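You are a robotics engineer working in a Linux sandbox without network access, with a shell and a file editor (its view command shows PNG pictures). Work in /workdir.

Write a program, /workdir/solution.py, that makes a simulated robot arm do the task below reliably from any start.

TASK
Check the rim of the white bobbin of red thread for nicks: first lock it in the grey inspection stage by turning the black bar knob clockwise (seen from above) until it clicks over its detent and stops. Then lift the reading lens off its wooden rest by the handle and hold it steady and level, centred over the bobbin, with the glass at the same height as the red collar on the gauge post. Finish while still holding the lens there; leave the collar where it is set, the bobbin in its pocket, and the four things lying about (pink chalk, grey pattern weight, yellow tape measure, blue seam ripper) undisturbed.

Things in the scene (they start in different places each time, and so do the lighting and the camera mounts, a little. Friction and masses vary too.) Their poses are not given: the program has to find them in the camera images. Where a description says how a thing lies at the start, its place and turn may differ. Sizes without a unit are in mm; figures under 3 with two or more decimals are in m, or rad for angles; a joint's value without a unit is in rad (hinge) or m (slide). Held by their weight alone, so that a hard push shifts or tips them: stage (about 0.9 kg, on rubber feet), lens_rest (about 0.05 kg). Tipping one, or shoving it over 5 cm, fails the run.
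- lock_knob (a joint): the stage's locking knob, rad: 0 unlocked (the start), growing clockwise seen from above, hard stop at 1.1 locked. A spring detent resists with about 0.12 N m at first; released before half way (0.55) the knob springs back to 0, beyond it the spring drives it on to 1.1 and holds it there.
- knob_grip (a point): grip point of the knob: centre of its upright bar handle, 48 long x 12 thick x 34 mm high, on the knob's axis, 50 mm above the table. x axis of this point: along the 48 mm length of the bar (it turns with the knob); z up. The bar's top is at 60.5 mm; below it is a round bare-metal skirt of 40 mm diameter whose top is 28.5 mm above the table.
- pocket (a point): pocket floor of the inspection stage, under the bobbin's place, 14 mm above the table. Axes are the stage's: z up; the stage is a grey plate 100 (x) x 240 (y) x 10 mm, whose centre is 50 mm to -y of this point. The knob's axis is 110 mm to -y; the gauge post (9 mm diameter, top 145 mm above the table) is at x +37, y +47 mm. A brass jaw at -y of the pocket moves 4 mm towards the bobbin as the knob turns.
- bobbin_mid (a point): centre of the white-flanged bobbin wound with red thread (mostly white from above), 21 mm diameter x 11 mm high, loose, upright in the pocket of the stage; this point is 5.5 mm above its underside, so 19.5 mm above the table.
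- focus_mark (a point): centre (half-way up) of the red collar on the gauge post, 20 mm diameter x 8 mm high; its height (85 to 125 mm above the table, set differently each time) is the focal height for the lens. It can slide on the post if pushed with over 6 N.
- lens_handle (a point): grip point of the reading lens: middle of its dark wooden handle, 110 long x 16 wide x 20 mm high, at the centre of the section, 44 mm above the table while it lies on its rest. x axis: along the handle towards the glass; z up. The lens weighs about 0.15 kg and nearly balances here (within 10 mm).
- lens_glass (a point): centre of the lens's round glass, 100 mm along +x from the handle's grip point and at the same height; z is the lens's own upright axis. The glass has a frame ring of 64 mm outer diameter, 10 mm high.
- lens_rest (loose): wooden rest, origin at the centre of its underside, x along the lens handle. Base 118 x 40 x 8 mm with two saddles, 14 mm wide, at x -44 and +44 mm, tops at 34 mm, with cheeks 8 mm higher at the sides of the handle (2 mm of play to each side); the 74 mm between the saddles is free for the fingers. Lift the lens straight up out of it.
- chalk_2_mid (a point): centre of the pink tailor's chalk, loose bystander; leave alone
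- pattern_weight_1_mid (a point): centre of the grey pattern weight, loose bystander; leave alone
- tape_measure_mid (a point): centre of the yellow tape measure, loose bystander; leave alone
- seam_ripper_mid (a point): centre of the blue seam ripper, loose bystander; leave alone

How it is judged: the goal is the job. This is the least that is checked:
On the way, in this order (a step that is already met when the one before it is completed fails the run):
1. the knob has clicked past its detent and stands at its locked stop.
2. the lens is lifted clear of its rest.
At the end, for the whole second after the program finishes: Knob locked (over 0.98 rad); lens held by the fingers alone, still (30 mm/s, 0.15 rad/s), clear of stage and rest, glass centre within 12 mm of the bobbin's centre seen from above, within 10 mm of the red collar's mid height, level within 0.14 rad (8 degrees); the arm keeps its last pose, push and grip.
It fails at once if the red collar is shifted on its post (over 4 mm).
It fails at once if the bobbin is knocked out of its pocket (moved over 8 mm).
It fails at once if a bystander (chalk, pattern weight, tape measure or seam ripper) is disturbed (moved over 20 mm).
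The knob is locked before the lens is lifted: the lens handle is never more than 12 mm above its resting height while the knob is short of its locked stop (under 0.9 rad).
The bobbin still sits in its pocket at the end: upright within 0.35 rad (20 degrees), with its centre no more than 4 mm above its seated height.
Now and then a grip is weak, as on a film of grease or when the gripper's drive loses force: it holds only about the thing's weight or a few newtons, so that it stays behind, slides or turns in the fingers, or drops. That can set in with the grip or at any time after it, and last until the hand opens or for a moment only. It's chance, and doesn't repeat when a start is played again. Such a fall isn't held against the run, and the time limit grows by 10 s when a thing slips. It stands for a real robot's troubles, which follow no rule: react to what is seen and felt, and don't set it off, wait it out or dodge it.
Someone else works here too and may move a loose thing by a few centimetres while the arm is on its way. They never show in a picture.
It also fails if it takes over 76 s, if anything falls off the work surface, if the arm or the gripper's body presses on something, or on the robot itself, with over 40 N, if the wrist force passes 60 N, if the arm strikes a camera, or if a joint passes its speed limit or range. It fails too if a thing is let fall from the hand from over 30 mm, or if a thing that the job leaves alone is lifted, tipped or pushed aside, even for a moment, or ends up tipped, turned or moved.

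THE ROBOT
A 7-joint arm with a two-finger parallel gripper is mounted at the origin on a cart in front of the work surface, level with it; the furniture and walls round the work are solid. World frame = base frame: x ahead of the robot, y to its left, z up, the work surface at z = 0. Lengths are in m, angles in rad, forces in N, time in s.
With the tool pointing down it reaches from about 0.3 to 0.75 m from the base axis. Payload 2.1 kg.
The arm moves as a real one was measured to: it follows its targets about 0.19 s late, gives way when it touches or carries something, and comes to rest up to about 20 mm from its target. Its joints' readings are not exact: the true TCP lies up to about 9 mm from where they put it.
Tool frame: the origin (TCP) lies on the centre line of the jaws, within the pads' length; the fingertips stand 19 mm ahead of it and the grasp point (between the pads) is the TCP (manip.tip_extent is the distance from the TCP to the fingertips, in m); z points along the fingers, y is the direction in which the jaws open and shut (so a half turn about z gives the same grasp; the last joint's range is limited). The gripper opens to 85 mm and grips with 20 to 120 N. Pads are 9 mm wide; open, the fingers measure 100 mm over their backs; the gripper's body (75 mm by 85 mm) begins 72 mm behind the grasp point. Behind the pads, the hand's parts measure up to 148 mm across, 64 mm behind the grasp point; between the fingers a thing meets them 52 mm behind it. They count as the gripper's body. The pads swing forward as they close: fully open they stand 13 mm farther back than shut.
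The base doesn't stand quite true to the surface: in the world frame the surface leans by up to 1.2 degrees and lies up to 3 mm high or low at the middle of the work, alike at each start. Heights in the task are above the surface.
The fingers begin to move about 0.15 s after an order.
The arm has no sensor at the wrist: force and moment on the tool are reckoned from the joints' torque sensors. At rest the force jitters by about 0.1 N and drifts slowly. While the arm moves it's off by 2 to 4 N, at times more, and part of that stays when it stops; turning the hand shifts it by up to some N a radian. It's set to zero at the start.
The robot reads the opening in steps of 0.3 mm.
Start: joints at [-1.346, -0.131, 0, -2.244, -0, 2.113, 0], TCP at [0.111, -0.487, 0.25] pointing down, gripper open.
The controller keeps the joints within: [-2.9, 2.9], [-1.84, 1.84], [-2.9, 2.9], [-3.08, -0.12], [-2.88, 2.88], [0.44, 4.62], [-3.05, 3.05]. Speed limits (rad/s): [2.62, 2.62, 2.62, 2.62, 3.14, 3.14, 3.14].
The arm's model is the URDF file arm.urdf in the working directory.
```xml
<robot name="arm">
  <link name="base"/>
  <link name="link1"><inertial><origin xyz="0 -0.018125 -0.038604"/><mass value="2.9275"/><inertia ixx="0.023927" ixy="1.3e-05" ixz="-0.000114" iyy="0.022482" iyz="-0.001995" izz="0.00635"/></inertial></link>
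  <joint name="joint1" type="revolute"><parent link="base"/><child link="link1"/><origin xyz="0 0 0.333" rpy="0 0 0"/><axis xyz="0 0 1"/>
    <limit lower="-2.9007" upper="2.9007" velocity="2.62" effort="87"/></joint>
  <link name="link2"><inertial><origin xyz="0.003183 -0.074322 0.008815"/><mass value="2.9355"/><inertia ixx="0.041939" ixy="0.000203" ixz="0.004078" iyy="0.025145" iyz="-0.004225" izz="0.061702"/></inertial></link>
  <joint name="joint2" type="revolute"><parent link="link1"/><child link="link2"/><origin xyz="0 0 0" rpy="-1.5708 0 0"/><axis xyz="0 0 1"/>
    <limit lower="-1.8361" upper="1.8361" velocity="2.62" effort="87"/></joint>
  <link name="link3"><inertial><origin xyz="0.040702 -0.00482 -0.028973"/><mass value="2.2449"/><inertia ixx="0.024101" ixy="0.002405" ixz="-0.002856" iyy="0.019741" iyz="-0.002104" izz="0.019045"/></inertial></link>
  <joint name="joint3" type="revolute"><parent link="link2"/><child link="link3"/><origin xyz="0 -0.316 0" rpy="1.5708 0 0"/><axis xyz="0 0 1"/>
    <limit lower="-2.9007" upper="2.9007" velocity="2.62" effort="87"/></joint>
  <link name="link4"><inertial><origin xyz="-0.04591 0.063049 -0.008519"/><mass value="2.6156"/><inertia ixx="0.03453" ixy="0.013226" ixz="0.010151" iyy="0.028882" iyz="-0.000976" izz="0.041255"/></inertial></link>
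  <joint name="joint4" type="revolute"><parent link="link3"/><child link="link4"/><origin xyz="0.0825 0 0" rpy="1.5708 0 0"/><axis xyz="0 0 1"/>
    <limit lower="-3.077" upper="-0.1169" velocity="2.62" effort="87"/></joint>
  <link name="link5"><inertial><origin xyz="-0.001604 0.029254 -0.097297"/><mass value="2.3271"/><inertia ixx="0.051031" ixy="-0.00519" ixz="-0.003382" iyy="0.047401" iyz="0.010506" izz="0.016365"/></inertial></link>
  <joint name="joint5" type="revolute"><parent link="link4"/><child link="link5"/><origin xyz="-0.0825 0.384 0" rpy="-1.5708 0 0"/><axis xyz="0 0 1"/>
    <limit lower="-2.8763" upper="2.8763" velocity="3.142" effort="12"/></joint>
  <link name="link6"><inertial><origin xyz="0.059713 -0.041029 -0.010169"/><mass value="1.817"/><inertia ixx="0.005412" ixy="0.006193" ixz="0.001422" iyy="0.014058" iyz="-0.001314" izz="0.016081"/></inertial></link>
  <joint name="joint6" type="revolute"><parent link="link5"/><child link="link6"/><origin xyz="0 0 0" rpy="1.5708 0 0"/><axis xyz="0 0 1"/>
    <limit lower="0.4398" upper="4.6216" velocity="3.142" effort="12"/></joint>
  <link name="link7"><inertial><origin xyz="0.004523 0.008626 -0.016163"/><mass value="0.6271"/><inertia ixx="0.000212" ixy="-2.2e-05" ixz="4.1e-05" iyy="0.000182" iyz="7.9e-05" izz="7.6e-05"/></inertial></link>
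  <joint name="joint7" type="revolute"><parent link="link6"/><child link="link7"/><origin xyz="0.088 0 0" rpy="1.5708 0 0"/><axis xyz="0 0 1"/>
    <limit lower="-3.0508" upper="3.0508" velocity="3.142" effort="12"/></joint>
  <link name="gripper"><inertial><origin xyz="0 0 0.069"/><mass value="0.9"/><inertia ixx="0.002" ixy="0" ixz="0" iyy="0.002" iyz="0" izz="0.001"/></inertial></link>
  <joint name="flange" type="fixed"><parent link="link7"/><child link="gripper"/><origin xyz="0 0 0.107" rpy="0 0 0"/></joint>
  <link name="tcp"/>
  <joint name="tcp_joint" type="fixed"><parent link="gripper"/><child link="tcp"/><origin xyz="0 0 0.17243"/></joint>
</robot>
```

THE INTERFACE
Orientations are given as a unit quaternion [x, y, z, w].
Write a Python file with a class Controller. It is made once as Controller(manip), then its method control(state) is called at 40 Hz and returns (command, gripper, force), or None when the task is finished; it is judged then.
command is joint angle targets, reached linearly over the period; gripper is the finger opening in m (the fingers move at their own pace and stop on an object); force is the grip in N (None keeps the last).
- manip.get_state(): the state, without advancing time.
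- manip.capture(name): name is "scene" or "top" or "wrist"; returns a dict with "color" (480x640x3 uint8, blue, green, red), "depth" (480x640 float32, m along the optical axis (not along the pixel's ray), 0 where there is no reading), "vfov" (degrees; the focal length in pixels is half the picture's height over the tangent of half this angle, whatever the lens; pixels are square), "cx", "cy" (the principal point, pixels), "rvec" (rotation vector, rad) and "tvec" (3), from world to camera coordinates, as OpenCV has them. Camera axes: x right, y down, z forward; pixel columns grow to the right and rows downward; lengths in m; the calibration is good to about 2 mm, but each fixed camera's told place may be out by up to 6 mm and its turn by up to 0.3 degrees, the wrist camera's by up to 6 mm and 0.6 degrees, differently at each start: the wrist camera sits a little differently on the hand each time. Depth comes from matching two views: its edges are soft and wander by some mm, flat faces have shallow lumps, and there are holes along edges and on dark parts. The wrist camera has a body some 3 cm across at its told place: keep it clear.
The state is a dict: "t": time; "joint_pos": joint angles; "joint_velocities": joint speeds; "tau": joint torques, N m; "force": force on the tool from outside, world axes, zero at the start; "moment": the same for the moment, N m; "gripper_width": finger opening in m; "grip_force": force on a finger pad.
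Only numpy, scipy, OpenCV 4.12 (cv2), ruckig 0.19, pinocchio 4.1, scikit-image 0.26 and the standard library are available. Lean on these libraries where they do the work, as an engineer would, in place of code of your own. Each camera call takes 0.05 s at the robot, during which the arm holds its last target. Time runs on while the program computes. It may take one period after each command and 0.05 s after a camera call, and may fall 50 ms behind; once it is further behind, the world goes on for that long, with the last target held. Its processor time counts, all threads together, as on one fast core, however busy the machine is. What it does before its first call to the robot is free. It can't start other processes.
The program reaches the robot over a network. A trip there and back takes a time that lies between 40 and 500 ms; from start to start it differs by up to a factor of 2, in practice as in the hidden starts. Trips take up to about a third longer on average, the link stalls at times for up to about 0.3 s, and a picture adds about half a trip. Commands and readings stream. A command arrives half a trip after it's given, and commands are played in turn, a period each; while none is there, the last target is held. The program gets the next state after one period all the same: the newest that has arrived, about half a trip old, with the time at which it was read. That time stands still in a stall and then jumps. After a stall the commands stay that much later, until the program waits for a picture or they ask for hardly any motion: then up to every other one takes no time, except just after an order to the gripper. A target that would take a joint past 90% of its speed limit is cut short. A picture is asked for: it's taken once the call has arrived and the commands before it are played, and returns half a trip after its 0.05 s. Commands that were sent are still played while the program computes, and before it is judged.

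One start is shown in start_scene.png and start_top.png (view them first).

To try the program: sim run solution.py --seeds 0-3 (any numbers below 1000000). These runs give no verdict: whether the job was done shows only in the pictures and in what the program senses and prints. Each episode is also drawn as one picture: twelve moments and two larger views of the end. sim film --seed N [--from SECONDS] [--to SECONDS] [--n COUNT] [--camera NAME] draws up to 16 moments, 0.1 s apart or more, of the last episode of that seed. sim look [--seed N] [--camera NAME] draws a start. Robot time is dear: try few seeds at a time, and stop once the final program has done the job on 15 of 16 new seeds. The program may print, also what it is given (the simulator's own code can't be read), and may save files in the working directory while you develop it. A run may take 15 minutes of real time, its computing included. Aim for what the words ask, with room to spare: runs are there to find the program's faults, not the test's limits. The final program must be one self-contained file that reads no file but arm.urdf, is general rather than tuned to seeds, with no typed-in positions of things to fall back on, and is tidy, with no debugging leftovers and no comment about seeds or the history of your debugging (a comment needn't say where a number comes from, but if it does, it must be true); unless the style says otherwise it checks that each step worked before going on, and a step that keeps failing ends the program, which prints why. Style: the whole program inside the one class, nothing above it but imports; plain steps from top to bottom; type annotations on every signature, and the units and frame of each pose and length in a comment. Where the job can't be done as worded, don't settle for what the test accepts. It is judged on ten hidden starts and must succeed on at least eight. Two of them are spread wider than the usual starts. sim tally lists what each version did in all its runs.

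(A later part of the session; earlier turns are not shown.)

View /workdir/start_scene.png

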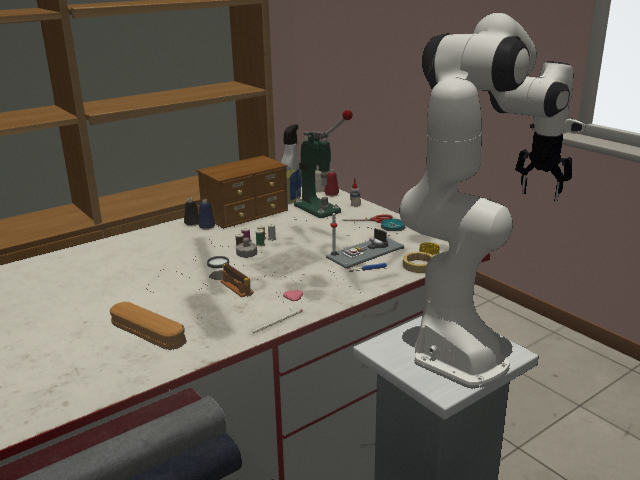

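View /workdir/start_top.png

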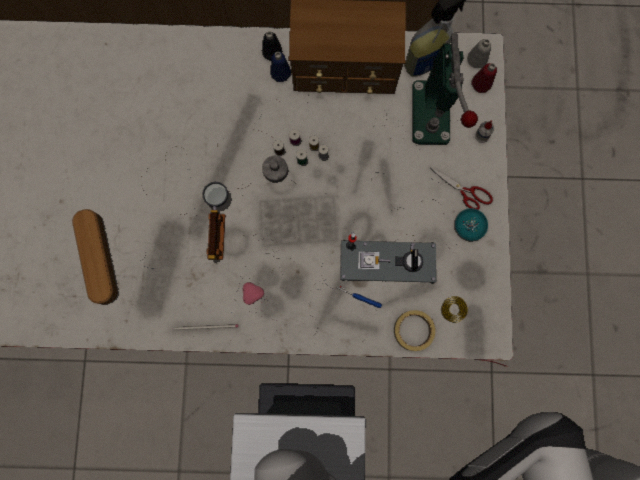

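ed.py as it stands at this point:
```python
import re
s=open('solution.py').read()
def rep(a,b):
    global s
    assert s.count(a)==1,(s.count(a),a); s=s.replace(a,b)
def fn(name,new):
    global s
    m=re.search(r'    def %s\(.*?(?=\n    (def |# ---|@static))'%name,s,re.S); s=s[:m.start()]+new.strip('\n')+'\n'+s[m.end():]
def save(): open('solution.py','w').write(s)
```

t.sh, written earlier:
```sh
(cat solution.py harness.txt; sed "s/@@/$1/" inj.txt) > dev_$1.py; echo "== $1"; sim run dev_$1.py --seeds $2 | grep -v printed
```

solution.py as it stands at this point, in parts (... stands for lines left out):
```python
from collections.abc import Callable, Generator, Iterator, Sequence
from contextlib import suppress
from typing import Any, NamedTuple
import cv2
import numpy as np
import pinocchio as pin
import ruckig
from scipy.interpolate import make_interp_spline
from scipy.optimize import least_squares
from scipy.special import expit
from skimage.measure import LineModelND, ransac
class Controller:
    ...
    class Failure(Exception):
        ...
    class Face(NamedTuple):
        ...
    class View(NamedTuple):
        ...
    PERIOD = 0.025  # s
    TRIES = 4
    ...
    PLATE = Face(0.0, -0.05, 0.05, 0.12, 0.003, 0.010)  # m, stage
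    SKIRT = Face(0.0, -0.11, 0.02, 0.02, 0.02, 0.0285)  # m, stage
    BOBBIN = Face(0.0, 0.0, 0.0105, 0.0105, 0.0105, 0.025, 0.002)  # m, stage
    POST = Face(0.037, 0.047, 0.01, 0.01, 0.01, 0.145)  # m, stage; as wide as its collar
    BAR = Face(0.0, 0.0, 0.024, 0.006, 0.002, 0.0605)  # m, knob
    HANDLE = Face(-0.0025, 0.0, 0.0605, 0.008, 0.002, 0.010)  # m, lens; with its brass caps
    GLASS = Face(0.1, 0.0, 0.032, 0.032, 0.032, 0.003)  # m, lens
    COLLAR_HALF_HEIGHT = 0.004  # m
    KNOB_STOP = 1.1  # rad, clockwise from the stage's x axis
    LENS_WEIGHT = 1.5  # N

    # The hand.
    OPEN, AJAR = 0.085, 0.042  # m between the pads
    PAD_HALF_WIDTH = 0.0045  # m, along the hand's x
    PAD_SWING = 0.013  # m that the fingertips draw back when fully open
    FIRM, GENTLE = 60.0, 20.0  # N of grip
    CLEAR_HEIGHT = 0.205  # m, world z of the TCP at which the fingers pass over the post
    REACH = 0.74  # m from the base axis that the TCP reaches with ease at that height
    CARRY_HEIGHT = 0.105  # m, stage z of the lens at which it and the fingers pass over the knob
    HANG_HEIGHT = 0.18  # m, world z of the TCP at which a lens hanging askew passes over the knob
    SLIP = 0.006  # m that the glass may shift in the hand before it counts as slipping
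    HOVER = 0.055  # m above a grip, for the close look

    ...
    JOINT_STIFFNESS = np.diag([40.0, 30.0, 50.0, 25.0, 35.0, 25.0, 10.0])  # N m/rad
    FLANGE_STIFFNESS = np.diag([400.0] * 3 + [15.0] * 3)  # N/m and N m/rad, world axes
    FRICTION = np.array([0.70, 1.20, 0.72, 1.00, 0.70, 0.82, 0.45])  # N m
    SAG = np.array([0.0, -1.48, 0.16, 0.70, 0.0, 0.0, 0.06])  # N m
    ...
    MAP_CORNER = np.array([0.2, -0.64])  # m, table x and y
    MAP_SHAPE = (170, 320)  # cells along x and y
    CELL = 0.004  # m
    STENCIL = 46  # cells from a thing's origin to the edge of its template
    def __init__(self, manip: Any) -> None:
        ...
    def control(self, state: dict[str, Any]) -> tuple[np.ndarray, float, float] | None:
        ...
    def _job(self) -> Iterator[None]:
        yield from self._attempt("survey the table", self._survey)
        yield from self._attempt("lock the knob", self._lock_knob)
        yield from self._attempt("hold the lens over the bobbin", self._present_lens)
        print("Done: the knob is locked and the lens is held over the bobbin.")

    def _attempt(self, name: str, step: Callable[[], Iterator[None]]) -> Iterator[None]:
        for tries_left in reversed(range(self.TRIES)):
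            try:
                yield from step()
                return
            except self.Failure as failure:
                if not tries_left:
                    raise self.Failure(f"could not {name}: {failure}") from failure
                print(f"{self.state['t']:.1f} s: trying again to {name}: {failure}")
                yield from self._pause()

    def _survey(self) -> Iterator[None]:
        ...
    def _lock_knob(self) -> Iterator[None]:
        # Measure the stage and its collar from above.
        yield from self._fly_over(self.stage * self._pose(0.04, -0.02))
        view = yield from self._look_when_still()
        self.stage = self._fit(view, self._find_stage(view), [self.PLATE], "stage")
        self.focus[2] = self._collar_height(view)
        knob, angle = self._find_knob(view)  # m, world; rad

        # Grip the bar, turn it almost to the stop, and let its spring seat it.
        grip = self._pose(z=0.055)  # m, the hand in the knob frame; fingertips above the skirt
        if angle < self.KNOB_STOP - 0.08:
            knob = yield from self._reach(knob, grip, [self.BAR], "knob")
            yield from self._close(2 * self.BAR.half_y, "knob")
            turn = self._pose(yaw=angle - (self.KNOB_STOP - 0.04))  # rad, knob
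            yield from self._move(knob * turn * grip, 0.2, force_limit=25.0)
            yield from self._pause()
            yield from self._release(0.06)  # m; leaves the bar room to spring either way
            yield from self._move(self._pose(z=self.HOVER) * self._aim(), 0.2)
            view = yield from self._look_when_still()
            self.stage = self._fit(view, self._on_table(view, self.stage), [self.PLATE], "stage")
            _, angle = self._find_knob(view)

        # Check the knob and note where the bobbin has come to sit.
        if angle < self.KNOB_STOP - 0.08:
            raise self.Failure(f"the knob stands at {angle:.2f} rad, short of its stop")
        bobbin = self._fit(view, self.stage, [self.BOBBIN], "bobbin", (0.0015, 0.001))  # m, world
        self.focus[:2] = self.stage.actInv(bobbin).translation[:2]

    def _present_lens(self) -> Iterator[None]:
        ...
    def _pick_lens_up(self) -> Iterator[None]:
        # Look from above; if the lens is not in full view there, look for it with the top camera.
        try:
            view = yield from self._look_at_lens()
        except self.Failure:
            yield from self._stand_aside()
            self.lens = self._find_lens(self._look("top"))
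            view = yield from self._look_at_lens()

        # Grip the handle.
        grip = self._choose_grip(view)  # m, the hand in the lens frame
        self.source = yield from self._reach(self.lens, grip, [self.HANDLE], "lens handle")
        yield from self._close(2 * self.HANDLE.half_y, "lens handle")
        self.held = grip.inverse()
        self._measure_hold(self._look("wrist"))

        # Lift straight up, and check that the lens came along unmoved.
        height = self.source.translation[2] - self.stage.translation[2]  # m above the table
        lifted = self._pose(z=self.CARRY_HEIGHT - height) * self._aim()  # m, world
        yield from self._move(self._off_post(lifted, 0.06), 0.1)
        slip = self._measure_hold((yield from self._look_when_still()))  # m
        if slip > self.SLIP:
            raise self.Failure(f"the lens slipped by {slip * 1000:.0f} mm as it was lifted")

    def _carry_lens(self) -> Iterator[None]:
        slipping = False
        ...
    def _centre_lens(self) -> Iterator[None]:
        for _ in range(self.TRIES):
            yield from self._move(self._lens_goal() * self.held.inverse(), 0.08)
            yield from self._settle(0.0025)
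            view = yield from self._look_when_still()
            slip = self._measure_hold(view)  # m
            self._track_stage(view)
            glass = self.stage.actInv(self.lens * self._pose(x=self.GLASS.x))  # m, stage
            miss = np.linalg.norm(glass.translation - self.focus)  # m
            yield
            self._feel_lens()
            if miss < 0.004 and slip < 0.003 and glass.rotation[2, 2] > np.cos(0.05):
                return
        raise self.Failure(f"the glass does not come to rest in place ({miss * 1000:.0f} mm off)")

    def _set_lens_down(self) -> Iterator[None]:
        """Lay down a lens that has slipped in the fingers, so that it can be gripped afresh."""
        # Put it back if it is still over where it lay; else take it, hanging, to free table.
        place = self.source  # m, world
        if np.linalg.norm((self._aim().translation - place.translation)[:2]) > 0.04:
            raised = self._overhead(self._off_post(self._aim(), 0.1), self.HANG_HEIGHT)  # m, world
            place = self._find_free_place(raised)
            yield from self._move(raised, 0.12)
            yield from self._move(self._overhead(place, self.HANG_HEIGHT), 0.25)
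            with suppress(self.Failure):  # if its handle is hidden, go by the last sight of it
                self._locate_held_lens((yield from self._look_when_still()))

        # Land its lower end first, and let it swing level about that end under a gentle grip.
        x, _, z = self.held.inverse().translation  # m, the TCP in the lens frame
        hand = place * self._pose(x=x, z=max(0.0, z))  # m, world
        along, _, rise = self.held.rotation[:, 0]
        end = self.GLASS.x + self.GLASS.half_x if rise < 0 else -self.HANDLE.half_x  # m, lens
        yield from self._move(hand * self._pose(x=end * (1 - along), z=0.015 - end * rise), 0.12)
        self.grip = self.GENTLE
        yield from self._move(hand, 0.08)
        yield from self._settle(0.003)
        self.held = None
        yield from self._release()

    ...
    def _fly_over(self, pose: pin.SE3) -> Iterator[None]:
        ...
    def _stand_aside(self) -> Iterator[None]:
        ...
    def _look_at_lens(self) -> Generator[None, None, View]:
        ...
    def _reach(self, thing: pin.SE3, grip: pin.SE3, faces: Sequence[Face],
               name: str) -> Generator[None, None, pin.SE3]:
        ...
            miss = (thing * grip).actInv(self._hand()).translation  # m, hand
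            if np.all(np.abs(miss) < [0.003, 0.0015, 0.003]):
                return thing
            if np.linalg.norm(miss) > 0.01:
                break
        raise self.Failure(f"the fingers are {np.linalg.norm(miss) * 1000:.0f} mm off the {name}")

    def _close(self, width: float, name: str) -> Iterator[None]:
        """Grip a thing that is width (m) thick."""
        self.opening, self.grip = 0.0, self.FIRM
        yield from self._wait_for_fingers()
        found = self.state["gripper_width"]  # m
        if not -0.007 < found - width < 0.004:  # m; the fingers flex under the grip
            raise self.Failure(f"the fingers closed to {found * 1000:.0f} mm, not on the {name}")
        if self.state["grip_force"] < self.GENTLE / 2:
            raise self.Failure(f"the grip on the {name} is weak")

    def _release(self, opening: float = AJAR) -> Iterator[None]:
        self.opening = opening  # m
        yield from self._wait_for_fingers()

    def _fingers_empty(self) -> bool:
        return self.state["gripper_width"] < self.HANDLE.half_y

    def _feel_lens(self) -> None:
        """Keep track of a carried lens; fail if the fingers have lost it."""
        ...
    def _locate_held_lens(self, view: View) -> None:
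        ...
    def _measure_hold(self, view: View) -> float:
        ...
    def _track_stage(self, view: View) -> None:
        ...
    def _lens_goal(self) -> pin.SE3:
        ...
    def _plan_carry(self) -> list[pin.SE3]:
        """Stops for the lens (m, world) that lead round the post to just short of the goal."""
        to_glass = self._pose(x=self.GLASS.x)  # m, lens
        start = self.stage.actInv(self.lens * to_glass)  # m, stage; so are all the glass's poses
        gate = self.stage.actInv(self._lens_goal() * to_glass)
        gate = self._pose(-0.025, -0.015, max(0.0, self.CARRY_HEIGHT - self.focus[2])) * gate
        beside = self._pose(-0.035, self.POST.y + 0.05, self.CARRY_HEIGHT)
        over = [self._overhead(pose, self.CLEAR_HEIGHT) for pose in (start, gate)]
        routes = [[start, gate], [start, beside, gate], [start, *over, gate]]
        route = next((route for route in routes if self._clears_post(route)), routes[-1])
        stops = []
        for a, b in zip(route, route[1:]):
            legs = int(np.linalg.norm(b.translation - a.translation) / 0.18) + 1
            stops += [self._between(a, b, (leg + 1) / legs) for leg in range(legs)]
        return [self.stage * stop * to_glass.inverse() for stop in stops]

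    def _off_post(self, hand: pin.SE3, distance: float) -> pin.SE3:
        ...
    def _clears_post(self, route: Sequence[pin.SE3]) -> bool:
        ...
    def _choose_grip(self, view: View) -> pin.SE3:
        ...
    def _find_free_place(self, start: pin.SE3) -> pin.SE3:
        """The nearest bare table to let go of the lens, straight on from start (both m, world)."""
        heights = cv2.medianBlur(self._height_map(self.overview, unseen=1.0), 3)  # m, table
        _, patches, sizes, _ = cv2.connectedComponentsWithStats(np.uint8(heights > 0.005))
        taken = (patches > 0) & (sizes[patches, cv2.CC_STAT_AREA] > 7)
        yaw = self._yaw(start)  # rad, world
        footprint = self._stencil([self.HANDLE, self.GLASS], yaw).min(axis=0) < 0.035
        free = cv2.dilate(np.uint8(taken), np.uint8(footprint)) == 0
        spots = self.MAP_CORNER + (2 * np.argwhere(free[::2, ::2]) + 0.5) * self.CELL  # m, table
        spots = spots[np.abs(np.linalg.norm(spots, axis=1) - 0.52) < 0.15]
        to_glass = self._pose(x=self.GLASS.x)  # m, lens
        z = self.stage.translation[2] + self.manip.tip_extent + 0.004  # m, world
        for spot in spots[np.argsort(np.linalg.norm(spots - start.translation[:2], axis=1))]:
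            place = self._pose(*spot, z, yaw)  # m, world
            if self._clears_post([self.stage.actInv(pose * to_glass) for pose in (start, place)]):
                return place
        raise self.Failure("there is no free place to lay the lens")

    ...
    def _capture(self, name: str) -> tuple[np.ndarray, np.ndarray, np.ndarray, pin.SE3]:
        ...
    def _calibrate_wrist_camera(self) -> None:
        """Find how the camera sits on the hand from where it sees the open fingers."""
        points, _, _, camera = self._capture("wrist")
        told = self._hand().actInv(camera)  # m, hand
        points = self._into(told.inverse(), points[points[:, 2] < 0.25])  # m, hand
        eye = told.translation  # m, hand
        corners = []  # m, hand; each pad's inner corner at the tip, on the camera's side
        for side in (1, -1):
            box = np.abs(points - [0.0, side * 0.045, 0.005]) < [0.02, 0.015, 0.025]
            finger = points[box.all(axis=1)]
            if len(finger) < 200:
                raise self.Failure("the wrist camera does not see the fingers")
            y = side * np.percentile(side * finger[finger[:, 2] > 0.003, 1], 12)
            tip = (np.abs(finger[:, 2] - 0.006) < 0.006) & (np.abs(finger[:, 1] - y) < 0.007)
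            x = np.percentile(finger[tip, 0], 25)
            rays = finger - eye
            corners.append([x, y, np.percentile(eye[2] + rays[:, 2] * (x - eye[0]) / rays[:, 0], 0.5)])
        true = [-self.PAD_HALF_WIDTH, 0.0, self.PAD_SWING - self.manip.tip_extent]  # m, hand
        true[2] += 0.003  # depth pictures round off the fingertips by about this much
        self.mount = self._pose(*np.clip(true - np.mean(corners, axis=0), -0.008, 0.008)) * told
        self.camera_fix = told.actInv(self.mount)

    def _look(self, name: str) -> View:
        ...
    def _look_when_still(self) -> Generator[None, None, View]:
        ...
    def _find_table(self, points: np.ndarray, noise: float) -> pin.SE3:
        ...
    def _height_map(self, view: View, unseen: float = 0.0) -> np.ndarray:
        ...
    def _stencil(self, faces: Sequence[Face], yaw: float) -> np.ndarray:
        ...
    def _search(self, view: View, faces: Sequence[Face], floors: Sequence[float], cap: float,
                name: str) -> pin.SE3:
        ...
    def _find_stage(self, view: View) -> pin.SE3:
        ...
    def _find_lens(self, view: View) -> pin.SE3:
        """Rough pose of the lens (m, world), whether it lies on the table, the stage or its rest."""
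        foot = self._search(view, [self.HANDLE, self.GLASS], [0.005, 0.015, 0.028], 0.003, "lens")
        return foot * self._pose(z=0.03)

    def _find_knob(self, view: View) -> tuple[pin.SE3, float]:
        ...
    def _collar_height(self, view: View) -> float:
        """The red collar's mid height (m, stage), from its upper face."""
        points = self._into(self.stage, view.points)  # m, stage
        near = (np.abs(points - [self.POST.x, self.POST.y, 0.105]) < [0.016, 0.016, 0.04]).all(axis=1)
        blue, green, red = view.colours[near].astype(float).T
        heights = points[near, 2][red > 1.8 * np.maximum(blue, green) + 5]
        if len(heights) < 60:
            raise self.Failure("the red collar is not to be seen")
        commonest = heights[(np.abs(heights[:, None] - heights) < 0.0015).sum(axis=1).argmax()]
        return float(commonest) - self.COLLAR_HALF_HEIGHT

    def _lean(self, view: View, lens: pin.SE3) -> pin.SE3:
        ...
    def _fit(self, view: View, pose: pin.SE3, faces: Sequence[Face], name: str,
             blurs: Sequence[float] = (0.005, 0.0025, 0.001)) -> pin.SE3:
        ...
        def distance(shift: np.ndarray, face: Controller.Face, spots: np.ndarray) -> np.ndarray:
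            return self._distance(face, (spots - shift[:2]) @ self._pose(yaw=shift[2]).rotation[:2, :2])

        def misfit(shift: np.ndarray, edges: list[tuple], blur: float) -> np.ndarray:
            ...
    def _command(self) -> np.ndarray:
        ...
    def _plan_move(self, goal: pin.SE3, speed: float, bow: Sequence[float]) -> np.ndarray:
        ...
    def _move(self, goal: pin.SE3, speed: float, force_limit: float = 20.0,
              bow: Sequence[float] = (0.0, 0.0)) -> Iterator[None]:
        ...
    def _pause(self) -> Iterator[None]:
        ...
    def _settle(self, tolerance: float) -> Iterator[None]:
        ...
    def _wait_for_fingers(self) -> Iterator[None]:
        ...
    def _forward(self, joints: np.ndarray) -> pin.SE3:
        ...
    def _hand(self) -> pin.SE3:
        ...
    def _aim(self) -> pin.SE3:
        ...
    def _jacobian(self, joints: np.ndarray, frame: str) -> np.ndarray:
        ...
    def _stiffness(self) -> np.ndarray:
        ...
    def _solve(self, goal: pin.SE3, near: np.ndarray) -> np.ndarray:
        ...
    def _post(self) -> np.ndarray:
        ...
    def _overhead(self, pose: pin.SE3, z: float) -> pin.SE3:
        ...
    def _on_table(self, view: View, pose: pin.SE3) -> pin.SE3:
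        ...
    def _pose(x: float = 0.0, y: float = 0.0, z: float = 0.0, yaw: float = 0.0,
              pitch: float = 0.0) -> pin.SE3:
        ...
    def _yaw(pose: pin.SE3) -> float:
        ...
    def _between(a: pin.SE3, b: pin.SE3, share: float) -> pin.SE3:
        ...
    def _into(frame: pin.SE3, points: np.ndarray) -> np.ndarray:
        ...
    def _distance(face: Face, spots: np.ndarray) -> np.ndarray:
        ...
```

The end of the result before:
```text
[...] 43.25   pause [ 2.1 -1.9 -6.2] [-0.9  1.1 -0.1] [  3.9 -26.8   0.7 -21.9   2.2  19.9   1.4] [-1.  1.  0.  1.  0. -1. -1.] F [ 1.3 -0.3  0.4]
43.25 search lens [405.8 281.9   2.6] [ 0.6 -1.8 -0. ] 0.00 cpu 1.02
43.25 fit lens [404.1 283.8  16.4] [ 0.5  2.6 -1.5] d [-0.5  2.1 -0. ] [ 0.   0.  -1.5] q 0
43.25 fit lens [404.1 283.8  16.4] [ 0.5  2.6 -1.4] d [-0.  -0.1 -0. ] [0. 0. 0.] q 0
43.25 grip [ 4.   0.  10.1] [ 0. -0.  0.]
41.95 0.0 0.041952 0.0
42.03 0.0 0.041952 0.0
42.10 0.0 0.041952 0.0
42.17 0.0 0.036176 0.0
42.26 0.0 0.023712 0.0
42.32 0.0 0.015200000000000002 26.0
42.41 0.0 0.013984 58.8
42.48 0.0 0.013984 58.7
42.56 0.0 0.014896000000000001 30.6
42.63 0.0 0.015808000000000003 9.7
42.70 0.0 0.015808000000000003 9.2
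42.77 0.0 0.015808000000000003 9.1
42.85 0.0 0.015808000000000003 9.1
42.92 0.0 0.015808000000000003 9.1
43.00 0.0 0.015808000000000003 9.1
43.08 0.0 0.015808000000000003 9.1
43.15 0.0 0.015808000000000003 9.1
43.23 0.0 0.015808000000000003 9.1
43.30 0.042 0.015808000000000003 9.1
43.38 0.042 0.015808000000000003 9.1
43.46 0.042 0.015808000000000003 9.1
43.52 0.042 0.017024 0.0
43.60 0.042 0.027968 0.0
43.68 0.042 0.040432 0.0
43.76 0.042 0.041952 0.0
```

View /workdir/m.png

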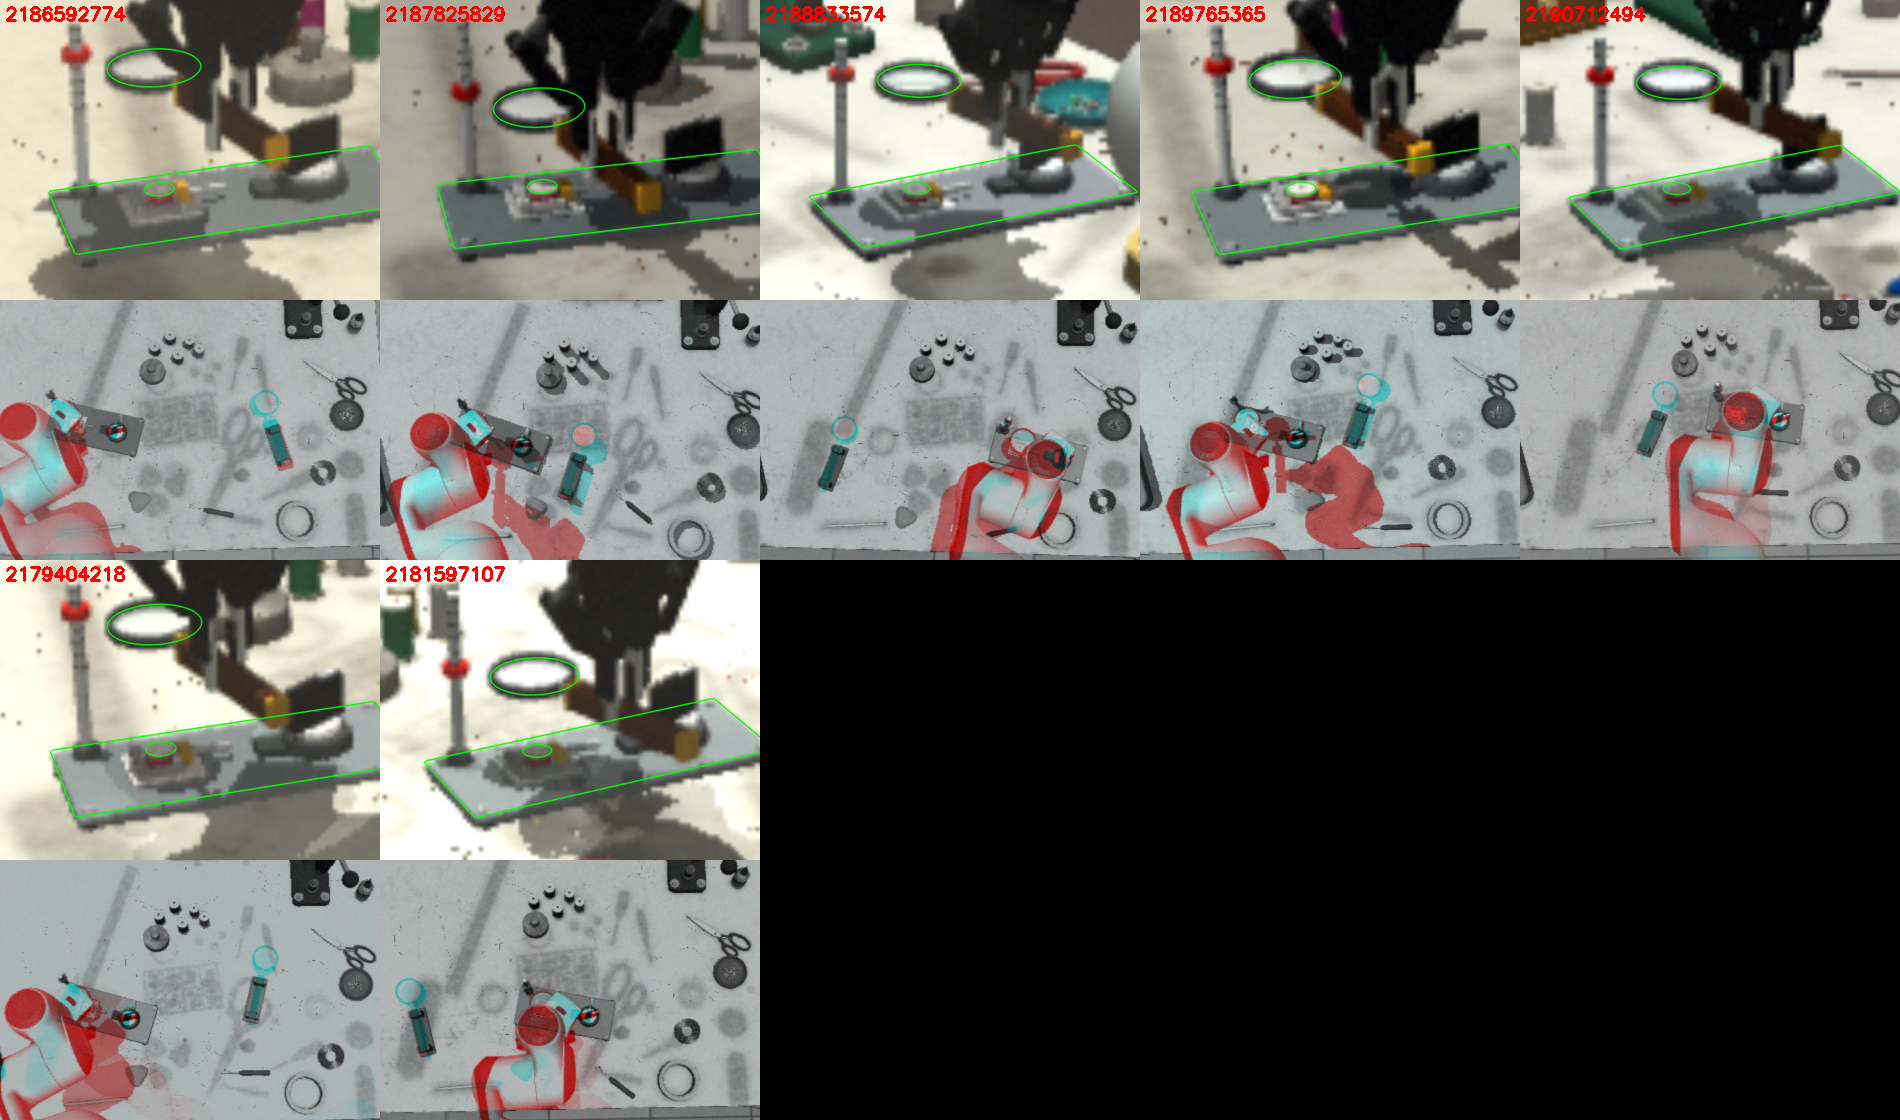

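```bash
cd /workdir; cat > e4.py <<'E'
from ed import *
rep('''        yield from self._settle(0.003)
        self.held = None''','''        yield from self._pause()
        self.held = None''')
fn('_close','''
    def _close(self, width: float, name: str) -> Iterator[None]:
        """Grip a thing that is width (m) thick; if the grip feels weak, open and grip again."""
        for _ in range(2):
            self.opening, self.grip = 0.0, self.FIRM
            yield from self._wait_for_fingers()
            found = self.state["gripper_width"]  # m; reads low, as the fingers flex
            if not -0.007 < found - width < 0.004:
                raise self.Failure(f"the fingers closed to {found * 1000:.0f} mm, off the {name}")
            if self.state["grip_force"] > self.WEAK:
                return
            yield from self._release()
        raise self.Failure(f"the grip on the {name} is weak")
''')
rep("    CLEAR_HEIGHT =","    WEAK = 22.0  # N on a pad, under which a firm grip has failed\n    CLEAR_HEIGHT =")
rep('''mm as it was lifted")
''','''mm as it was lifted")
        if self.state["grip_force"] < self.WEAK:
            raise self.Failure("the grip went weak as the lens was lifted")
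''')
rep('''        _, patches, sizes, _ = cv2.connectedComponentsWithStats(np.uint8(heights > 0.005))
''','''        close_up = self._height_map(self._look("wrist"))  # m, table; high cells are the hand
        raised = (heights > 0.005) | ((close_up > 0.002) & (close_up < 0.045))
        _, patches, sizes, _ = cv2.connectedComponentsWithStats(np.uint8(raised))
''')
rep('''        routes = [[start, gate], [start, beside, gate], [start, *over, gate]]
        route = next((route for route in routes if self._clears_post(route)), routes[-1])
''','''        from_base = np.linalg.norm((self.stage * beside * to_glass.inverse()).translation[:2])  # m
        if self._clears_post([start, gate]):
            route = [start, gate]
        elif from_base > 0.31 and self._clears_post([start, beside, gate]):
            route = [start, beside, gate]
        else:
            route = [start, *over, gate]
''')
rep('''np.cos(0.05):
                return
''','''np.cos(0.05):
                print(f"The glass is {miss * 1000:.1f} mm from the point over the bobbin"
                      f" at the collar's height, {self.focus[2] * 1000:.0f} mm.")
                return
''')
rep('''        self.focus[:2] = self.stage.actInv(bobbin).translation[:2]
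''','''        self.focus[:2] = self.stage.actInv(bobbin).translation[:2]
        print(f"The knob is locked at {angle:.2f} rad.")
''')
rep('''        print("Done: the knob is locked and the lens is held over the bobbin.")
''','')
rep('''            corners.append([x, y, np.percentile(eye[2] + rays[:, 2] * (x - eye[0]) / rays[:, 0], 0.5)])
''','''            z = np.percentile(eye[2] + rays[:, 2] * (x - eye[0]) / rays[:, 0], 0.5)
            corners.append([x, y, z])
''')
rep('''        near = (np.abs(points - [self.POST.x, self.POST.y, 0.105]) < [0.016, 0.016, 0.04]).all(axis=1)
''','''        middle = [self.POST.x, self.POST.y, 0.105]  # m, stage; of the collar's range
        near = (np.abs(points - middle) < [0.016, 0.016, 0.04]).all(axis=1)
''')
rep('''            return self._distance(face, (spots - shift[:2]) @ self._pose(yaw=shift[2]).rotation[:2, :2])
''','''            turn = self._pose(yaw=shift[2]).rotation[:2, :2]
            return self._distance(face, (spots - shift[:2]) @ turn)
''')
rep("whether it lies on the table, the stage or its rest","be it on the table, the stage or its rest")
rep('''        foot = self._search(view, [self.HANDLE, self.GLASS], [0.005, 0.015, 0.028], 0.003, "lens")
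''','''        floors = [0.005, 0.015, 0.028]  # m, table
        foot = self._search(view, [self.HANDLE, self.GLASS], floors, 0.003, "lens")  # m, world
''')
save()
E
python e4.py; OMP_NUM_THREADS=1 python a.py | tail -n +3; awk 'length>100' solution.py; sed -n 1,420p solution.py
```

```bash
cd /workdir; sh t.sh turnfirm 11; sed -i "s/s.n=-110/s.n=-108/" inj.txt; sh t.sh late 6
```

```text
place (0, 0.1) (12, 0.1) (21, 0.1) (20, 0.1) (0, 0.1) (9, 0.1) (23, 0.1) (22, 0.1) (18, 0.1) (22, 0.1) (21, 0.1) (20, 0.1) (9, 0.1) (10, 0.1) (1, 0.1) (4, 0.1) (15, 0.1) (17, 0.1) (2, 0.1) (7, 0.1) (13, 0.1) (14, 0.1) (0, 0.1) (4, 0.1) (17, 0.1) (18, 0.1) (10, 0.1) (9, 0.1) (10, 0.1) (0, 0.1) (9, 0.1) (22, 0.1) (21, 0.1) (2, 0.1) (9, 0.1) (22, 0.1) (21, 0.1)
0 13
            lacking = np.clip(0.6 * self._stiffness() @ error, -0.4 * self.FRICTION, 0.4 * self.FRICTION)
        return pin.SE3(pin.rpy.rpyToMatrix(0.0, float(pitch), float(yaw)), np.array([x, y, z], float))
from collections.abc import Callable, Generator, Iterator, Sequence
from contextlib import suppress
from typing import Any, NamedTuple

import cv2
import numpy as np
import pinocchio as pin
import ruckig
from scipy.interpolate import make_interp_spline
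from scipy.optimize import least_squares
from scipy.special import expit
from skimage.measure import LineModelND, ransac


class Controller:
    """Locks the bobbin in the stage, then holds the reading lens over it.

    Lengths are in m, angles in rad, forces in N and times in s. The frames, all with z up:
      world: the arm's base.
      table: the world, shifted and leant so that z = 0 is the work surface in one picture.
      hand:  at the TCP; x is the tool's x, y is across the jaws, the fingers point along -z.
      stage: on the table under the pocket, with the stage's axes.
      knob:  on the table under the knob's axis, x along the bar.
      lens:  at the middle of the handle, x towards the glass.
    """

    class Failure(Exception):
        """A step did not work; the message says why."""

    class Face(NamedTuple):
        """A flat upper face, a rounded rectangle; m, in the frame of the thing it belongs to."""
        x: float
        y: float
        half_x: float
        half_y: float
        corner: float  # radius
        z: float
        slack: float = 0.004  # how far under z a reading still counts as on the face

    class View(NamedTuple):
        """One picture as a point cloud."""
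        points: np.ndarray  # m, world
        colours: np.ndarray  # blue, green, red
        smooth: np.ndarray  # false where a point is smeared over a depth edge
        camera: pin.SE3  # m, world
        table: pin.SE3  # m, world

    PERIOD = 0.025  # s
    TRIES = 4

    # The things.
    PLATE = Face(0.0, -0.05, 0.05, 0.12, 0.003, 0.010)  # m, stage
    SKIRT = Face(0.0, -0.11, 0.02, 0.02, 0.02, 0.0285)  # m, stage
    BOBBIN = Face(0.0, 0.0, 0.0105, 0.0105, 0.0105, 0.025, 0.002)  # m, stage
    POST = Face(0.037, 0.047, 0.01, 0.01, 0.01, 0.145)  # m, stage; as wide as its collar
    BAR = Face(0.0, 0.0, 0.024, 0.006, 0.002, 0.0605)  # m, knob
    HANDLE = Face(-0.0025, 0.0, 0.0605, 0.008, 0.002, 0.010)  # m, lens; with its brass caps
    GLASS = Face(0.1, 0.0, 0.032, 0.032, 0.032, 0.003)  # m, lens
    COLLAR_HALF_HEIGHT = 0.004  # m
    KNOB_STOP = 1.1  # rad, clockwise from the stage's x axis
    LENS_WEIGHT = 1.5  # N

    # The hand.
    OPEN, AJAR = 0.085, 0.042  # m between the pads
    PAD_HALF_WIDTH = 0.0045  # m, along the hand's x
    PAD_SWING = 0.013  # m that the fingertips draw back when fully open
    FIRM, GENTLE = 60.0, 20.0  # N of grip
    WEAK = 22.0  # N on a pad, under which a firm grip has failed
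    CLEAR_HEIGHT = 0.205  # m, world z of the TCP at which the fingers pass over the post
    REACH = 0.74  # m from the base axis that the TCP reaches with ease at that height
    CARRY_HEIGHT = 0.105  # m, stage z of the lens at which it and the fingers pass over the knob
    HANG_HEIGHT = 0.18  # m, world z of the TCP at which a lens hanging askew passes over the knob
    SLIP = 0.006  # m that the glass may shift in the hand before it counts as slipping
    HOVER = 0.055  # m above a grip, for the close look

    # The arm is a spring to its targets, held back by friction (fitted to its logged motion).
    JOINT_STIFFNESS = np.diag([40.0, 30.0, 50.0, 25.0, 35.0, 25.0, 10.0])  # N m/rad
    FLANGE_STIFFNESS = np.diag([400.0] * 3 + [15.0] * 3)  # N/m and N m/rad, world axes
    FRICTION = np.array([0.70, 1.20, 0.72, 1.00, 0.70, 0.82, 0.45])  # N m
    SAG = np.array([0.0, -1.48, 0.16, 0.70, 0.0, 0.0, 0.06])  # N m

    # The height map.
    MAP_CORNER = np.array([0.2, -0.64])  # m, table x and y
    MAP_SHAPE = (170, 320)  # cells along x and y
    CELL = 0.004  # m
    STENCIL = 46  # cells from a thing's origin to the edge of its template

    def __init__(self, manip: Any) -> None:
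        cv2.setNumThreads(1)
        self.manip = manip
        self.model = pin.buildModelFromUrdf("arm.urdf")
        self.data = self.model.createData()
        self.flip = pin.SE3(np.diag([1.0, -1.0, -1.0]), np.zeros(3))  # the hand in the tool frame
        self.rng = np.random.default_rng(0)
        self.state = manip.get_state()

        self.joints = np.array(self.state["joint_pos"])  # rad, where the arm should be
        self.push = np.zeros(7)  # -1 to 1: the way in which each joint is helped over its friction
        self.breakaway = self.SAG + np.outer([-1, 1], self.FRICTION)  # N m, backwards and forwards
        self.opening, self.grip = self.OPEN, self.FIRM  # m, N
        self.camera_fix = pin.SE3.Identity()  # m, the true wrist camera in the told one's frame
        self.mount = pin.SE3.Identity()  # m, the true wrist camera in the hand frame

        self.overview: Controller.View | None = None
        self.stage = pin.SE3.Identity()  # m, world; as last seen
        self.lens = pin.SE3.Identity()  # m, world; as last seen
        self.held: pin.SE3 | None = None  # m, the lens in the hand frame while it is gripped
        self.source = pin.SE3.Identity()  # m, world; where the lens lay when it was gripped
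        self.focus = np.zeros(3)  # m, stage; where the glass belongs
        self.script = self._job()

    def control(self, state: dict[str, Any]) -> tuple[np.ndarray, float, float] | None:
        self.state = state
        try:
            next(self.script)
        except StopIteration:
            return None
        except self.Failure as failure:
            print(f"Stopped: {failure}")
            return None
        return self._command(), self.opening, self.grip

    # ---------------------------------------------------------------- the job

    def _job(self) -> Iterator[None]:
        yield from self._attempt("survey the table", self._survey)
        yield from self._attempt("lock the knob", self._lock_knob)
        yield from self._attempt("hold the lens over the bobbin", self._present_lens)

    def _attempt(self, name: str, step: Callable[[], Iterator[None]]) -> Iterator[None]:
        for tries_left in reversed(range(self.TRIES)):
            try:
                yield from step()
                return
            except self.Failure as failure:
                if not tries_left:
                    raise self.Failure(f"could not {name}: {failure}") from failure
                print(f"{self.state['t']:.1f} s: trying again to {name}: {failure}")
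                yield from self._pause()

    def _survey(self) -> Iterator[None]:
        yield
        self._calibrate_wrist_camera()
        self.overview = self._look("top")
        self.stage = self._find_stage(self.overview)
        self.lens = self._find_lens(self.overview)

    def _lock_knob(self) -> Iterator[None]:
        # Measure the stage and its collar from above.
        yield from self._fly_over(self.stage * self._pose(0.04, -0.02))
        view = yield from self._look_when_still()
        self.stage = self._fit(view, self._find_stage(view), [self.PLATE], "stage")
        self.focus[2] = self._collar_height(view)
        knob, angle = self._find_knob(view)  # m, world; rad

        # Grip the bar, turn it almost to the stop, and let its spring seat it.
        grip = self._pose(z=0.055)  # m, the hand in the knob frame; fingertips above the skirt
        if angle < self.KNOB_STOP - 0.08:
            knob = yield from self._reach(knob, grip, [self.BAR], "knob")
            yield from self._close(2 * self.BAR.half_y, "knob")
            turn = self._pose(yaw=angle - (self.KNOB_STOP - 0.04))  # rad, knob
            yield from self._move(knob * turn * grip, 0.2, force_limit=25.0)
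            yield from self._pause()
            yield from self._release(0.06)  # m; leaves the bar room to spring either way
            yield from self._move(self._pose(z=self.HOVER) * self._aim(), 0.2)
            view = yield from self._look_when_still()
            self.stage = self._fit(view, self._on_table(view, self.stage), [self.PLATE], "stage")
            _, angle = self._find_knob(view)

        # Check the knob and note where the bobbin has come to sit.
        if angle < self.KNOB_STOP - 0.08:
            raise self.Failure(f"the knob stands at {angle:.2f} rad, short of its stop")
        bobbin = self._fit(view, self.stage, [self.BOBBIN], "bobbin", (0.0015, 0.001))  # m, world
        self.focus[:2] = self.stage.actInv(bobbin).translation[:2]
        print(f"The knob is locked at {angle:.2f} rad.")

    def _present_lens(self) -> Iterator[None]:
        if self.held is not None and not self._fingers_empty():
            yield from self._set_lens_down()
        self.held = None
        yield from self._pick_lens_up()
        yield from self._carry_lens()
        yield from self._centre_lens()

    def _pick_lens_up(self) -> Iterator[None]:
        # Look from above; if the lens is not in full view there, look for it with the top camera.
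        try:
            view = yield from self._look_at_lens()
        except self.Failure:
            yield from self._stand_aside()
            self.lens = self._find_lens(self._look("top"))
            view = yield from self._look_at_lens()

        # Grip the handle.
        grip = self._choose_grip(view)  # m, the hand in the lens frame
        self.source = yield from self._reach(self.lens, grip, [self.HANDLE], "lens handle")
        yield from self._close(2 * self.HANDLE.half_y, "lens handle")
        self.held = grip.inverse()
        self._measure_hold(self._look("wrist"))

        # Lift straight up, and check that the lens came along unmoved.
        height = self.source.translation[2] - self.stage.translation[2]  # m above the table
        lifted = self._pose(z=self.CARRY_HEIGHT - height) * self._aim()  # m, world
        yield from self._move(self._off_post(lifted, 0.06), 0.1)
        slip = self._measure_hold((yield from self._look_when_still()))  # m
        if slip > self.SLIP:
            raise self.Failure(f"the lens slipped by {slip * 1000:.0f} mm as it was lifted")
        if self.state["grip_force"] < self.WEAK:
            raise self.Failure("the grip went weak as the lens was lifted")

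    def _carry_lens(self) -> Iterator[None]:
        slipping = False
        for lens in self._plan_carry():  # m, world
            yield from self._move(lens * self.held.inverse(), 0.25)
            view = yield from self._look_when_still()
            slipped = self._measure_hold(view) > self.SLIP
            if slipping and slipped:
                raise self.Failure("the lens keeps slipping in the fingers")
            slipping = slipped
        self._track_stage(view)

    def _centre_lens(self) -> Iterator[None]:
        for _ in range(self.TRIES):
            yield from self._move(self._lens_goal() * self.held.inverse(), 0.08)
            yield from self._settle(0.0025)
            view = yield from self._look_when_still()
            slip = self._measure_hold(view)  # m
            self._track_stage(view)
            glass = self.stage.actInv(self.lens * self._pose(x=self.GLASS.x))  # m, stage
            miss = np.linalg.norm(glass.translation - self.focus)  # m
            yield
            self._feel_lens()
            if miss < 0.004 and slip < 0.003 and glass.rotation[2, 2] > np.cos(0.05):
                print(f"The glass is {miss * 1000:.1f} mm from the point over the bobbin"
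                      f" at the collar's height, {self.focus[2] * 1000:.0f} mm.")
                return
        raise self.Failure(f"the glass does not come to rest in place ({miss * 1000:.0f} mm off)")

    def _set_lens_down(self) -> Iterator[None]:
        """Lay down a lens that has slipped in the fingers, so that it can be gripped afresh."""
        # Put it back if it is still over where it lay; else take it, hanging, to free table.
        place = self.source  # m, world
        if np.linalg.norm((self._aim().translation - place.translation)[:2]) > 0.04:
            raised = self._overhead(self._off_post(self._aim(), 0.1), self.HANG_HEIGHT)  # m, world
            place = self._find_free_place(raised)
            yield from self._move(raised, 0.12)
            yield from self._move(self._overhead(place, self.HANG_HEIGHT), 0.25)
            with suppress(self.Failure):  # if its handle is hidden, go by the last sight of it
                self._locate_held_lens((yield from self._look_when_still()))

        # Land its lower end first, and let it swing level about that end under a gentle grip.
        x, _, z = self.held.inverse().translation  # m, the TCP in the lens frame
        hand = place * self._pose(x=x, z=max(0.0, z))  # m, world
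        along, _, rise = self.held.rotation[:, 0]
        end = self.GLASS.x + self.GLASS.half_x if rise < 0 else -self.HANDLE.half_x  # m, lens
        yield from self._move(hand * self._pose(x=end * (1 - along), z=0.015 - end * rise), 0.12)
        self.grip = self.GENTLE
        yield from self._move(hand, 0.08)
        yield from self._pause()
        self.held = None
        yield from self._release()

    # ---------------------------------------------------------------- parts of steps

    def _fly_over(self, pose: pin.SE3) -> Iterator[None]:
        """Take the empty hand straight up, then open and across to above a pose (m, world)."""
        if self.opening < self.AJAR:
            yield from self._release()
        if self._aim().translation[2] < self.CLEAR_HEIGHT - 0.005:
            yield from self._move(self._overhead(self._aim(), self.CLEAR_HEIGHT), 0.3)
        self.opening = self.OPEN
        start, end = self._aim().translation[:2], pose.translation[:2]  # m, world
        end = end * min(1.0, self.REACH / np.linalg.norm(end))
        middle = (start + end) / 2  # m, world
        radius = min(0.45, np.linalg.norm(start), np.linalg.norm(end))  # m to keep from the base
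        bow = middle * max(0.0, radius / np.linalg.norm(middle) - 1)  # m, world
        yield from self._move(self._pose(*end, self.CLEAR_HEIGHT, self._yaw(pose)), 0.45, bow=bow)

    def _stand_aside(self) -> Iterator[None]:
        """Swing the arm out of the top camera's view of the place where the lens was last seen."""
        x, y, _ = self.lens.translation  # m, world
        swing = self._pose(yaw=np.arctan2(y, x) - np.copysign(0.8, y))  # rad, about the base
        yield from self._fly_over(swing * self._pose(x=0.42))
        yield from self._pause()

    def _look_at_lens(self) -> Generator[None, None, View]:
        yield from self._fly_over(self.lens * self._pose(x=0.05))
        view = yield from self._look_when_still()
        lens = self._find_lens(view)  # m, world
        for _ in range(2):
            lens = self._fit(view, self._lean(view, lens), [self.HANDLE, self.GLASS], "lens")
        self.lens = lens
        return view

    def _reach(self, thing: pin.SE3, grip: pin.SE3, faces: Sequence[Face],
               name: str) -> Generator[None, None, pin.SE3]:
        """Bring the open fingers round a thing, looking again on the way.

        thing and the result, its pose as last seen: m, world. grip: m, the hand in its frame.
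        """
        self.opening = self.AJAR
        hover = self._pose(z=self.HOVER)  # m, world
        yield from self._move(hover * thing * grip, 0.25)
        view = yield from self._look_when_still()
        thing = self._fit(view, thing, faces, name)
        yield from self._move(hover * thing * grip, 0.1)
        for _ in range(self.TRIES):
            yield from self._move(thing * grip, 0.08, force_limit=8.0)
            yield from self._settle(0.0015)
            thing = self._fit(self._look("wrist"), thing, faces, name)
            miss = (thing * grip).actInv(self._hand()).translation  # m, hand
            if np.all(np.abs(miss) < [0.003, 0.0015, 0.003]):
                return thing
            if np.linalg.norm(miss) > 0.01:
                break
        raise self.Failure(f"the fingers are {np.linalg.norm(miss) * 1000:.0f} mm off the {name}")

    def _close(self, width: float, name: str) -> Iterator[None]:
        """Grip a thing that is width (m) thick; if the grip feels weak, open and grip again."""
        for _ in range(2):
            self.opening, self.grip = 0.0, self.FIRM
            yield from self._wait_for_fingers()
            found = self.state["gripper_width"]  # m; reads low, as the fingers flex
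            if not -0.007 < found - width < 0.004:
                raise self.Failure(f"the fingers closed to {found * 1000:.0f} mm, off the {name}")
            if self.state["grip_force"] > self.WEAK:
                return
            yield from self._release()
        raise self.Failure(f"the grip on the {name} is weak")

    def _release(self, opening: float = AJAR) -> Iterator[None]:
        self.opening = opening  # m
        yield from self._wait_for_fingers()

    def _fingers_empty(self) -> bool:
        return self.state["gripper_width"] < self.HANDLE.half_y

    def _feel_lens(self) -> None:
        """Keep track of a carried lens; fail if the fingers have lost it."""
        if self.held is not None:
            self.lens = self._hand() * self.held
            if self._fingers_empty():
                self.held = None
                raise self.Failure("the lens has slipped out of the fingers")

    def _locate_held_lens(self, view: View) -> None:
        hand = view.camera * self.mount.inverse()  # m, world
        self.lens = self._lean(view, hand * self._pose(x=self.held.translation[0]))
        self.lens = self._fit(view, self.lens, [self.HANDLE], "handle in the fingers")
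        self.held = hand.actInv(self.lens)

    def _measure_hold(self, view: View) -> float:
        """How far the glass has shifted in the hand since the last look (m); fails if too far."""
        glass = np.array([self.GLASS.x, 0.0, 0.0])  # m, lens
        before = self.held.act(glass)  # m, hand
        self._locate_held_lens(view)
        turn = np.linalg.norm(pin.log3(self.held.rotation))  # rad
        if turn > 0.3:
            raise self.Failure(f"the lens has turned in the fingers by {turn:.2f} rad")
        if self.held.translation[2] < -self.manip.tip_extent:
            raise self.Failure("the lens has slid down to the fingertips")
        return float(np.linalg.norm(self.held.act(glass) - before))

    def _track_stage(self, view: View) -> None:
        """Follow the stage by the part of its plate that shows beside the hand."""
        self.stage = self._fit(view, self._on_table(view, self.stage), [self.PLATE], "stage",
                               (0.015, 0.005, 0.0015))

    # ---------------------------------------------------------------- planning

    def _lens_goal(self) -> pin.SE3:
        """The lens at the end (m, world), turned so that the wrist camera sees the plate's end."""
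        return self.stage * self._pose(*self.focus, yaw=0.3) * self._pose(x=-self.GLASS.x)

    def _plan_carry(self) -> list[pin.SE3]:
        """Stops for the lens (m, world) that lead round the post to just short of the goal."""
        to_glass = self._pose(x=self.GLASS.x)  # m, lens
        start = self.stage.actInv(self.lens * to_glass)  # m, stage; so are all the glass's poses
        gate = self.stage.actInv(self._lens_goal() * to_glass)
        gate = self._pose(-0.025, -0.015, max(0.0, self.CARRY_HEIGHT - self.focus[2])) * gate
        beside = self._pose(-0.035, self.POST.y + 0.05, self.CARRY_HEIGHT)
        over = [self._overhead(pose, self.CLEAR_HEIGHT) for pose in (start, gate)]
        from_base = np.linalg.norm((self.stage * beside * to_glass.inverse()).translation[:2])  # m
        if self._clears_post([start, gate]):
            route = [start, gate]
        elif from_base > 0.31 and self._clears_post([start, beside, gate]):
            route = [start, beside, gate]
        else:
            route = [start, *over, gate]
        stops = []
        for a, b in zip(route, route[1:]):
            legs = int(np.linalg.norm(b.translation - a.translation) / 0.18) + 1
            stops += [self._between(a, b, (leg + 1) / legs) for leg in range(legs)]
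        return [self.stage * stop * to_glass.inverse() for stop in stops]

    def _off_post(self, hand: pin.SE3, distance: float) -> pin.SE3:
        """A hand pose (m, world), shifted if need be to put the glass distance (m) off the post."""
        away = (hand.act(np.array([self.GLASS.x, 0.0, 0.0])) - self._post())[:2]  # m, world
        return self._pose(*away * max(0.0, distance / np.linalg.norm(away) - 1)) * hand

    def _clears_post(self, route: Sequence[pin.SE3]) -> bool:
        """Whether lens and hand keep off the post along a route of the glass (m, stage)."""
        post = np.array([self.POST.x, self.POST.y, self.CARRY_HEIGHT])  # m, stage
        track = np.array([self._between(a, b, share).actInv(post) + [self.GLASS.x, 0.0, 0.0]
                          for a, b in zip(route, route[1:])
                          for share in np.linspace(0, 1, 40)])  # m, lens
        body = self.Face(0.0, 0.0, 0.04, 0.065, 0.02, 0.0)  # m, lens; the outline of the hand
        gaps = np.min([self._distance(face, track) for face in (self.GLASS, self.HANDLE, body)], 0)
        return gaps.min() > min(self.POST.half_x + 0.025, gaps[0] - 0.001)

    def _choose_grip(self, view: View) -> pin.SE3:
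        """The hand in the lens frame (m): as near the handle's middle as there is room for."""
        points = self._into(self.lens, view.points[view.smooth])  # m, lens
        points = points[(np.abs(np.abs(points[:, 1]) - 0.023) < 0.01) & (points[:, 2] < 0.08)]
        post = self.lens.actInv(self._post())  # m, lens
        for x in (0.004, -0.006, 0.014, -0.016, 0.024, -0.026, -0.036):  # m, lens
            under = points[np.abs(points[:, 0] - x) < 0.012, 2]  # m, lens; beneath the fingers
            floor = np.percentile(under, 97) if len(under) else -self.HANDLE.z  # m, lens
            z = max(0.0, floor + 0.003 + self.manip.tip_extent)  # m, lens
            if z < 0.016 and (abs(post[0] - x) > 0.055 or abs(post[1]) > 0.085):
```

```text
== turnfirm
seed 11: ran (58.5 s, 5.53 s of it while the program computed)
  peaks (forces smoothed over 0.04 s; joint_speed as a share of its limit): {'wrist_N': 4.86, 'joint_speed': 0.61}
    The knob is locked at 1.11 rad.
    32.2 s: trying again to hold the lens over the bobbin: the lens has turned in the fingers by 0.39 rad
    The glass is 0.9 mm from the point over the bobbin at the collar's height, 88 mm.
    END t=56.3 2192585458 focus [ 0.6 -0.  87.8] miss [-0.6  0.4 -0.6] held [ -4.3  -0.4 -13. ] [-0.   0.1 -0.2] knob 1.106 grip 60
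seed 11 drawn, picture: /workdir/pics/film_28_11.png
1 run
== late
seed 6: ran (52.72 s, 4.88 s of it while the program computed)
  peaks (forces smoothed over 0.04 s; joint_speed as a share of its limit): {'wrist_N': 5.48, 'joint_speed': 0.69}
    The knob is locked at 1.10 rad.
    31.1 s: trying again to hold the lens over the bobbin: the handle in the fingers is not where it was
    The glass is 1.7 mm from the point over the bobbin at the collar's height, 101 mm.
    END t=50.3 2193756359 focus [  0.1  -1.  100.9] miss [-0.8  1.2 -1. ] held [ -5.2  -0.5 -14.6] [ 0.  -0.6 -0.3] knob 1.102 grip 57
seed 6 drawn, picture: /workdir/pics/film_29_6.png
1 run
```

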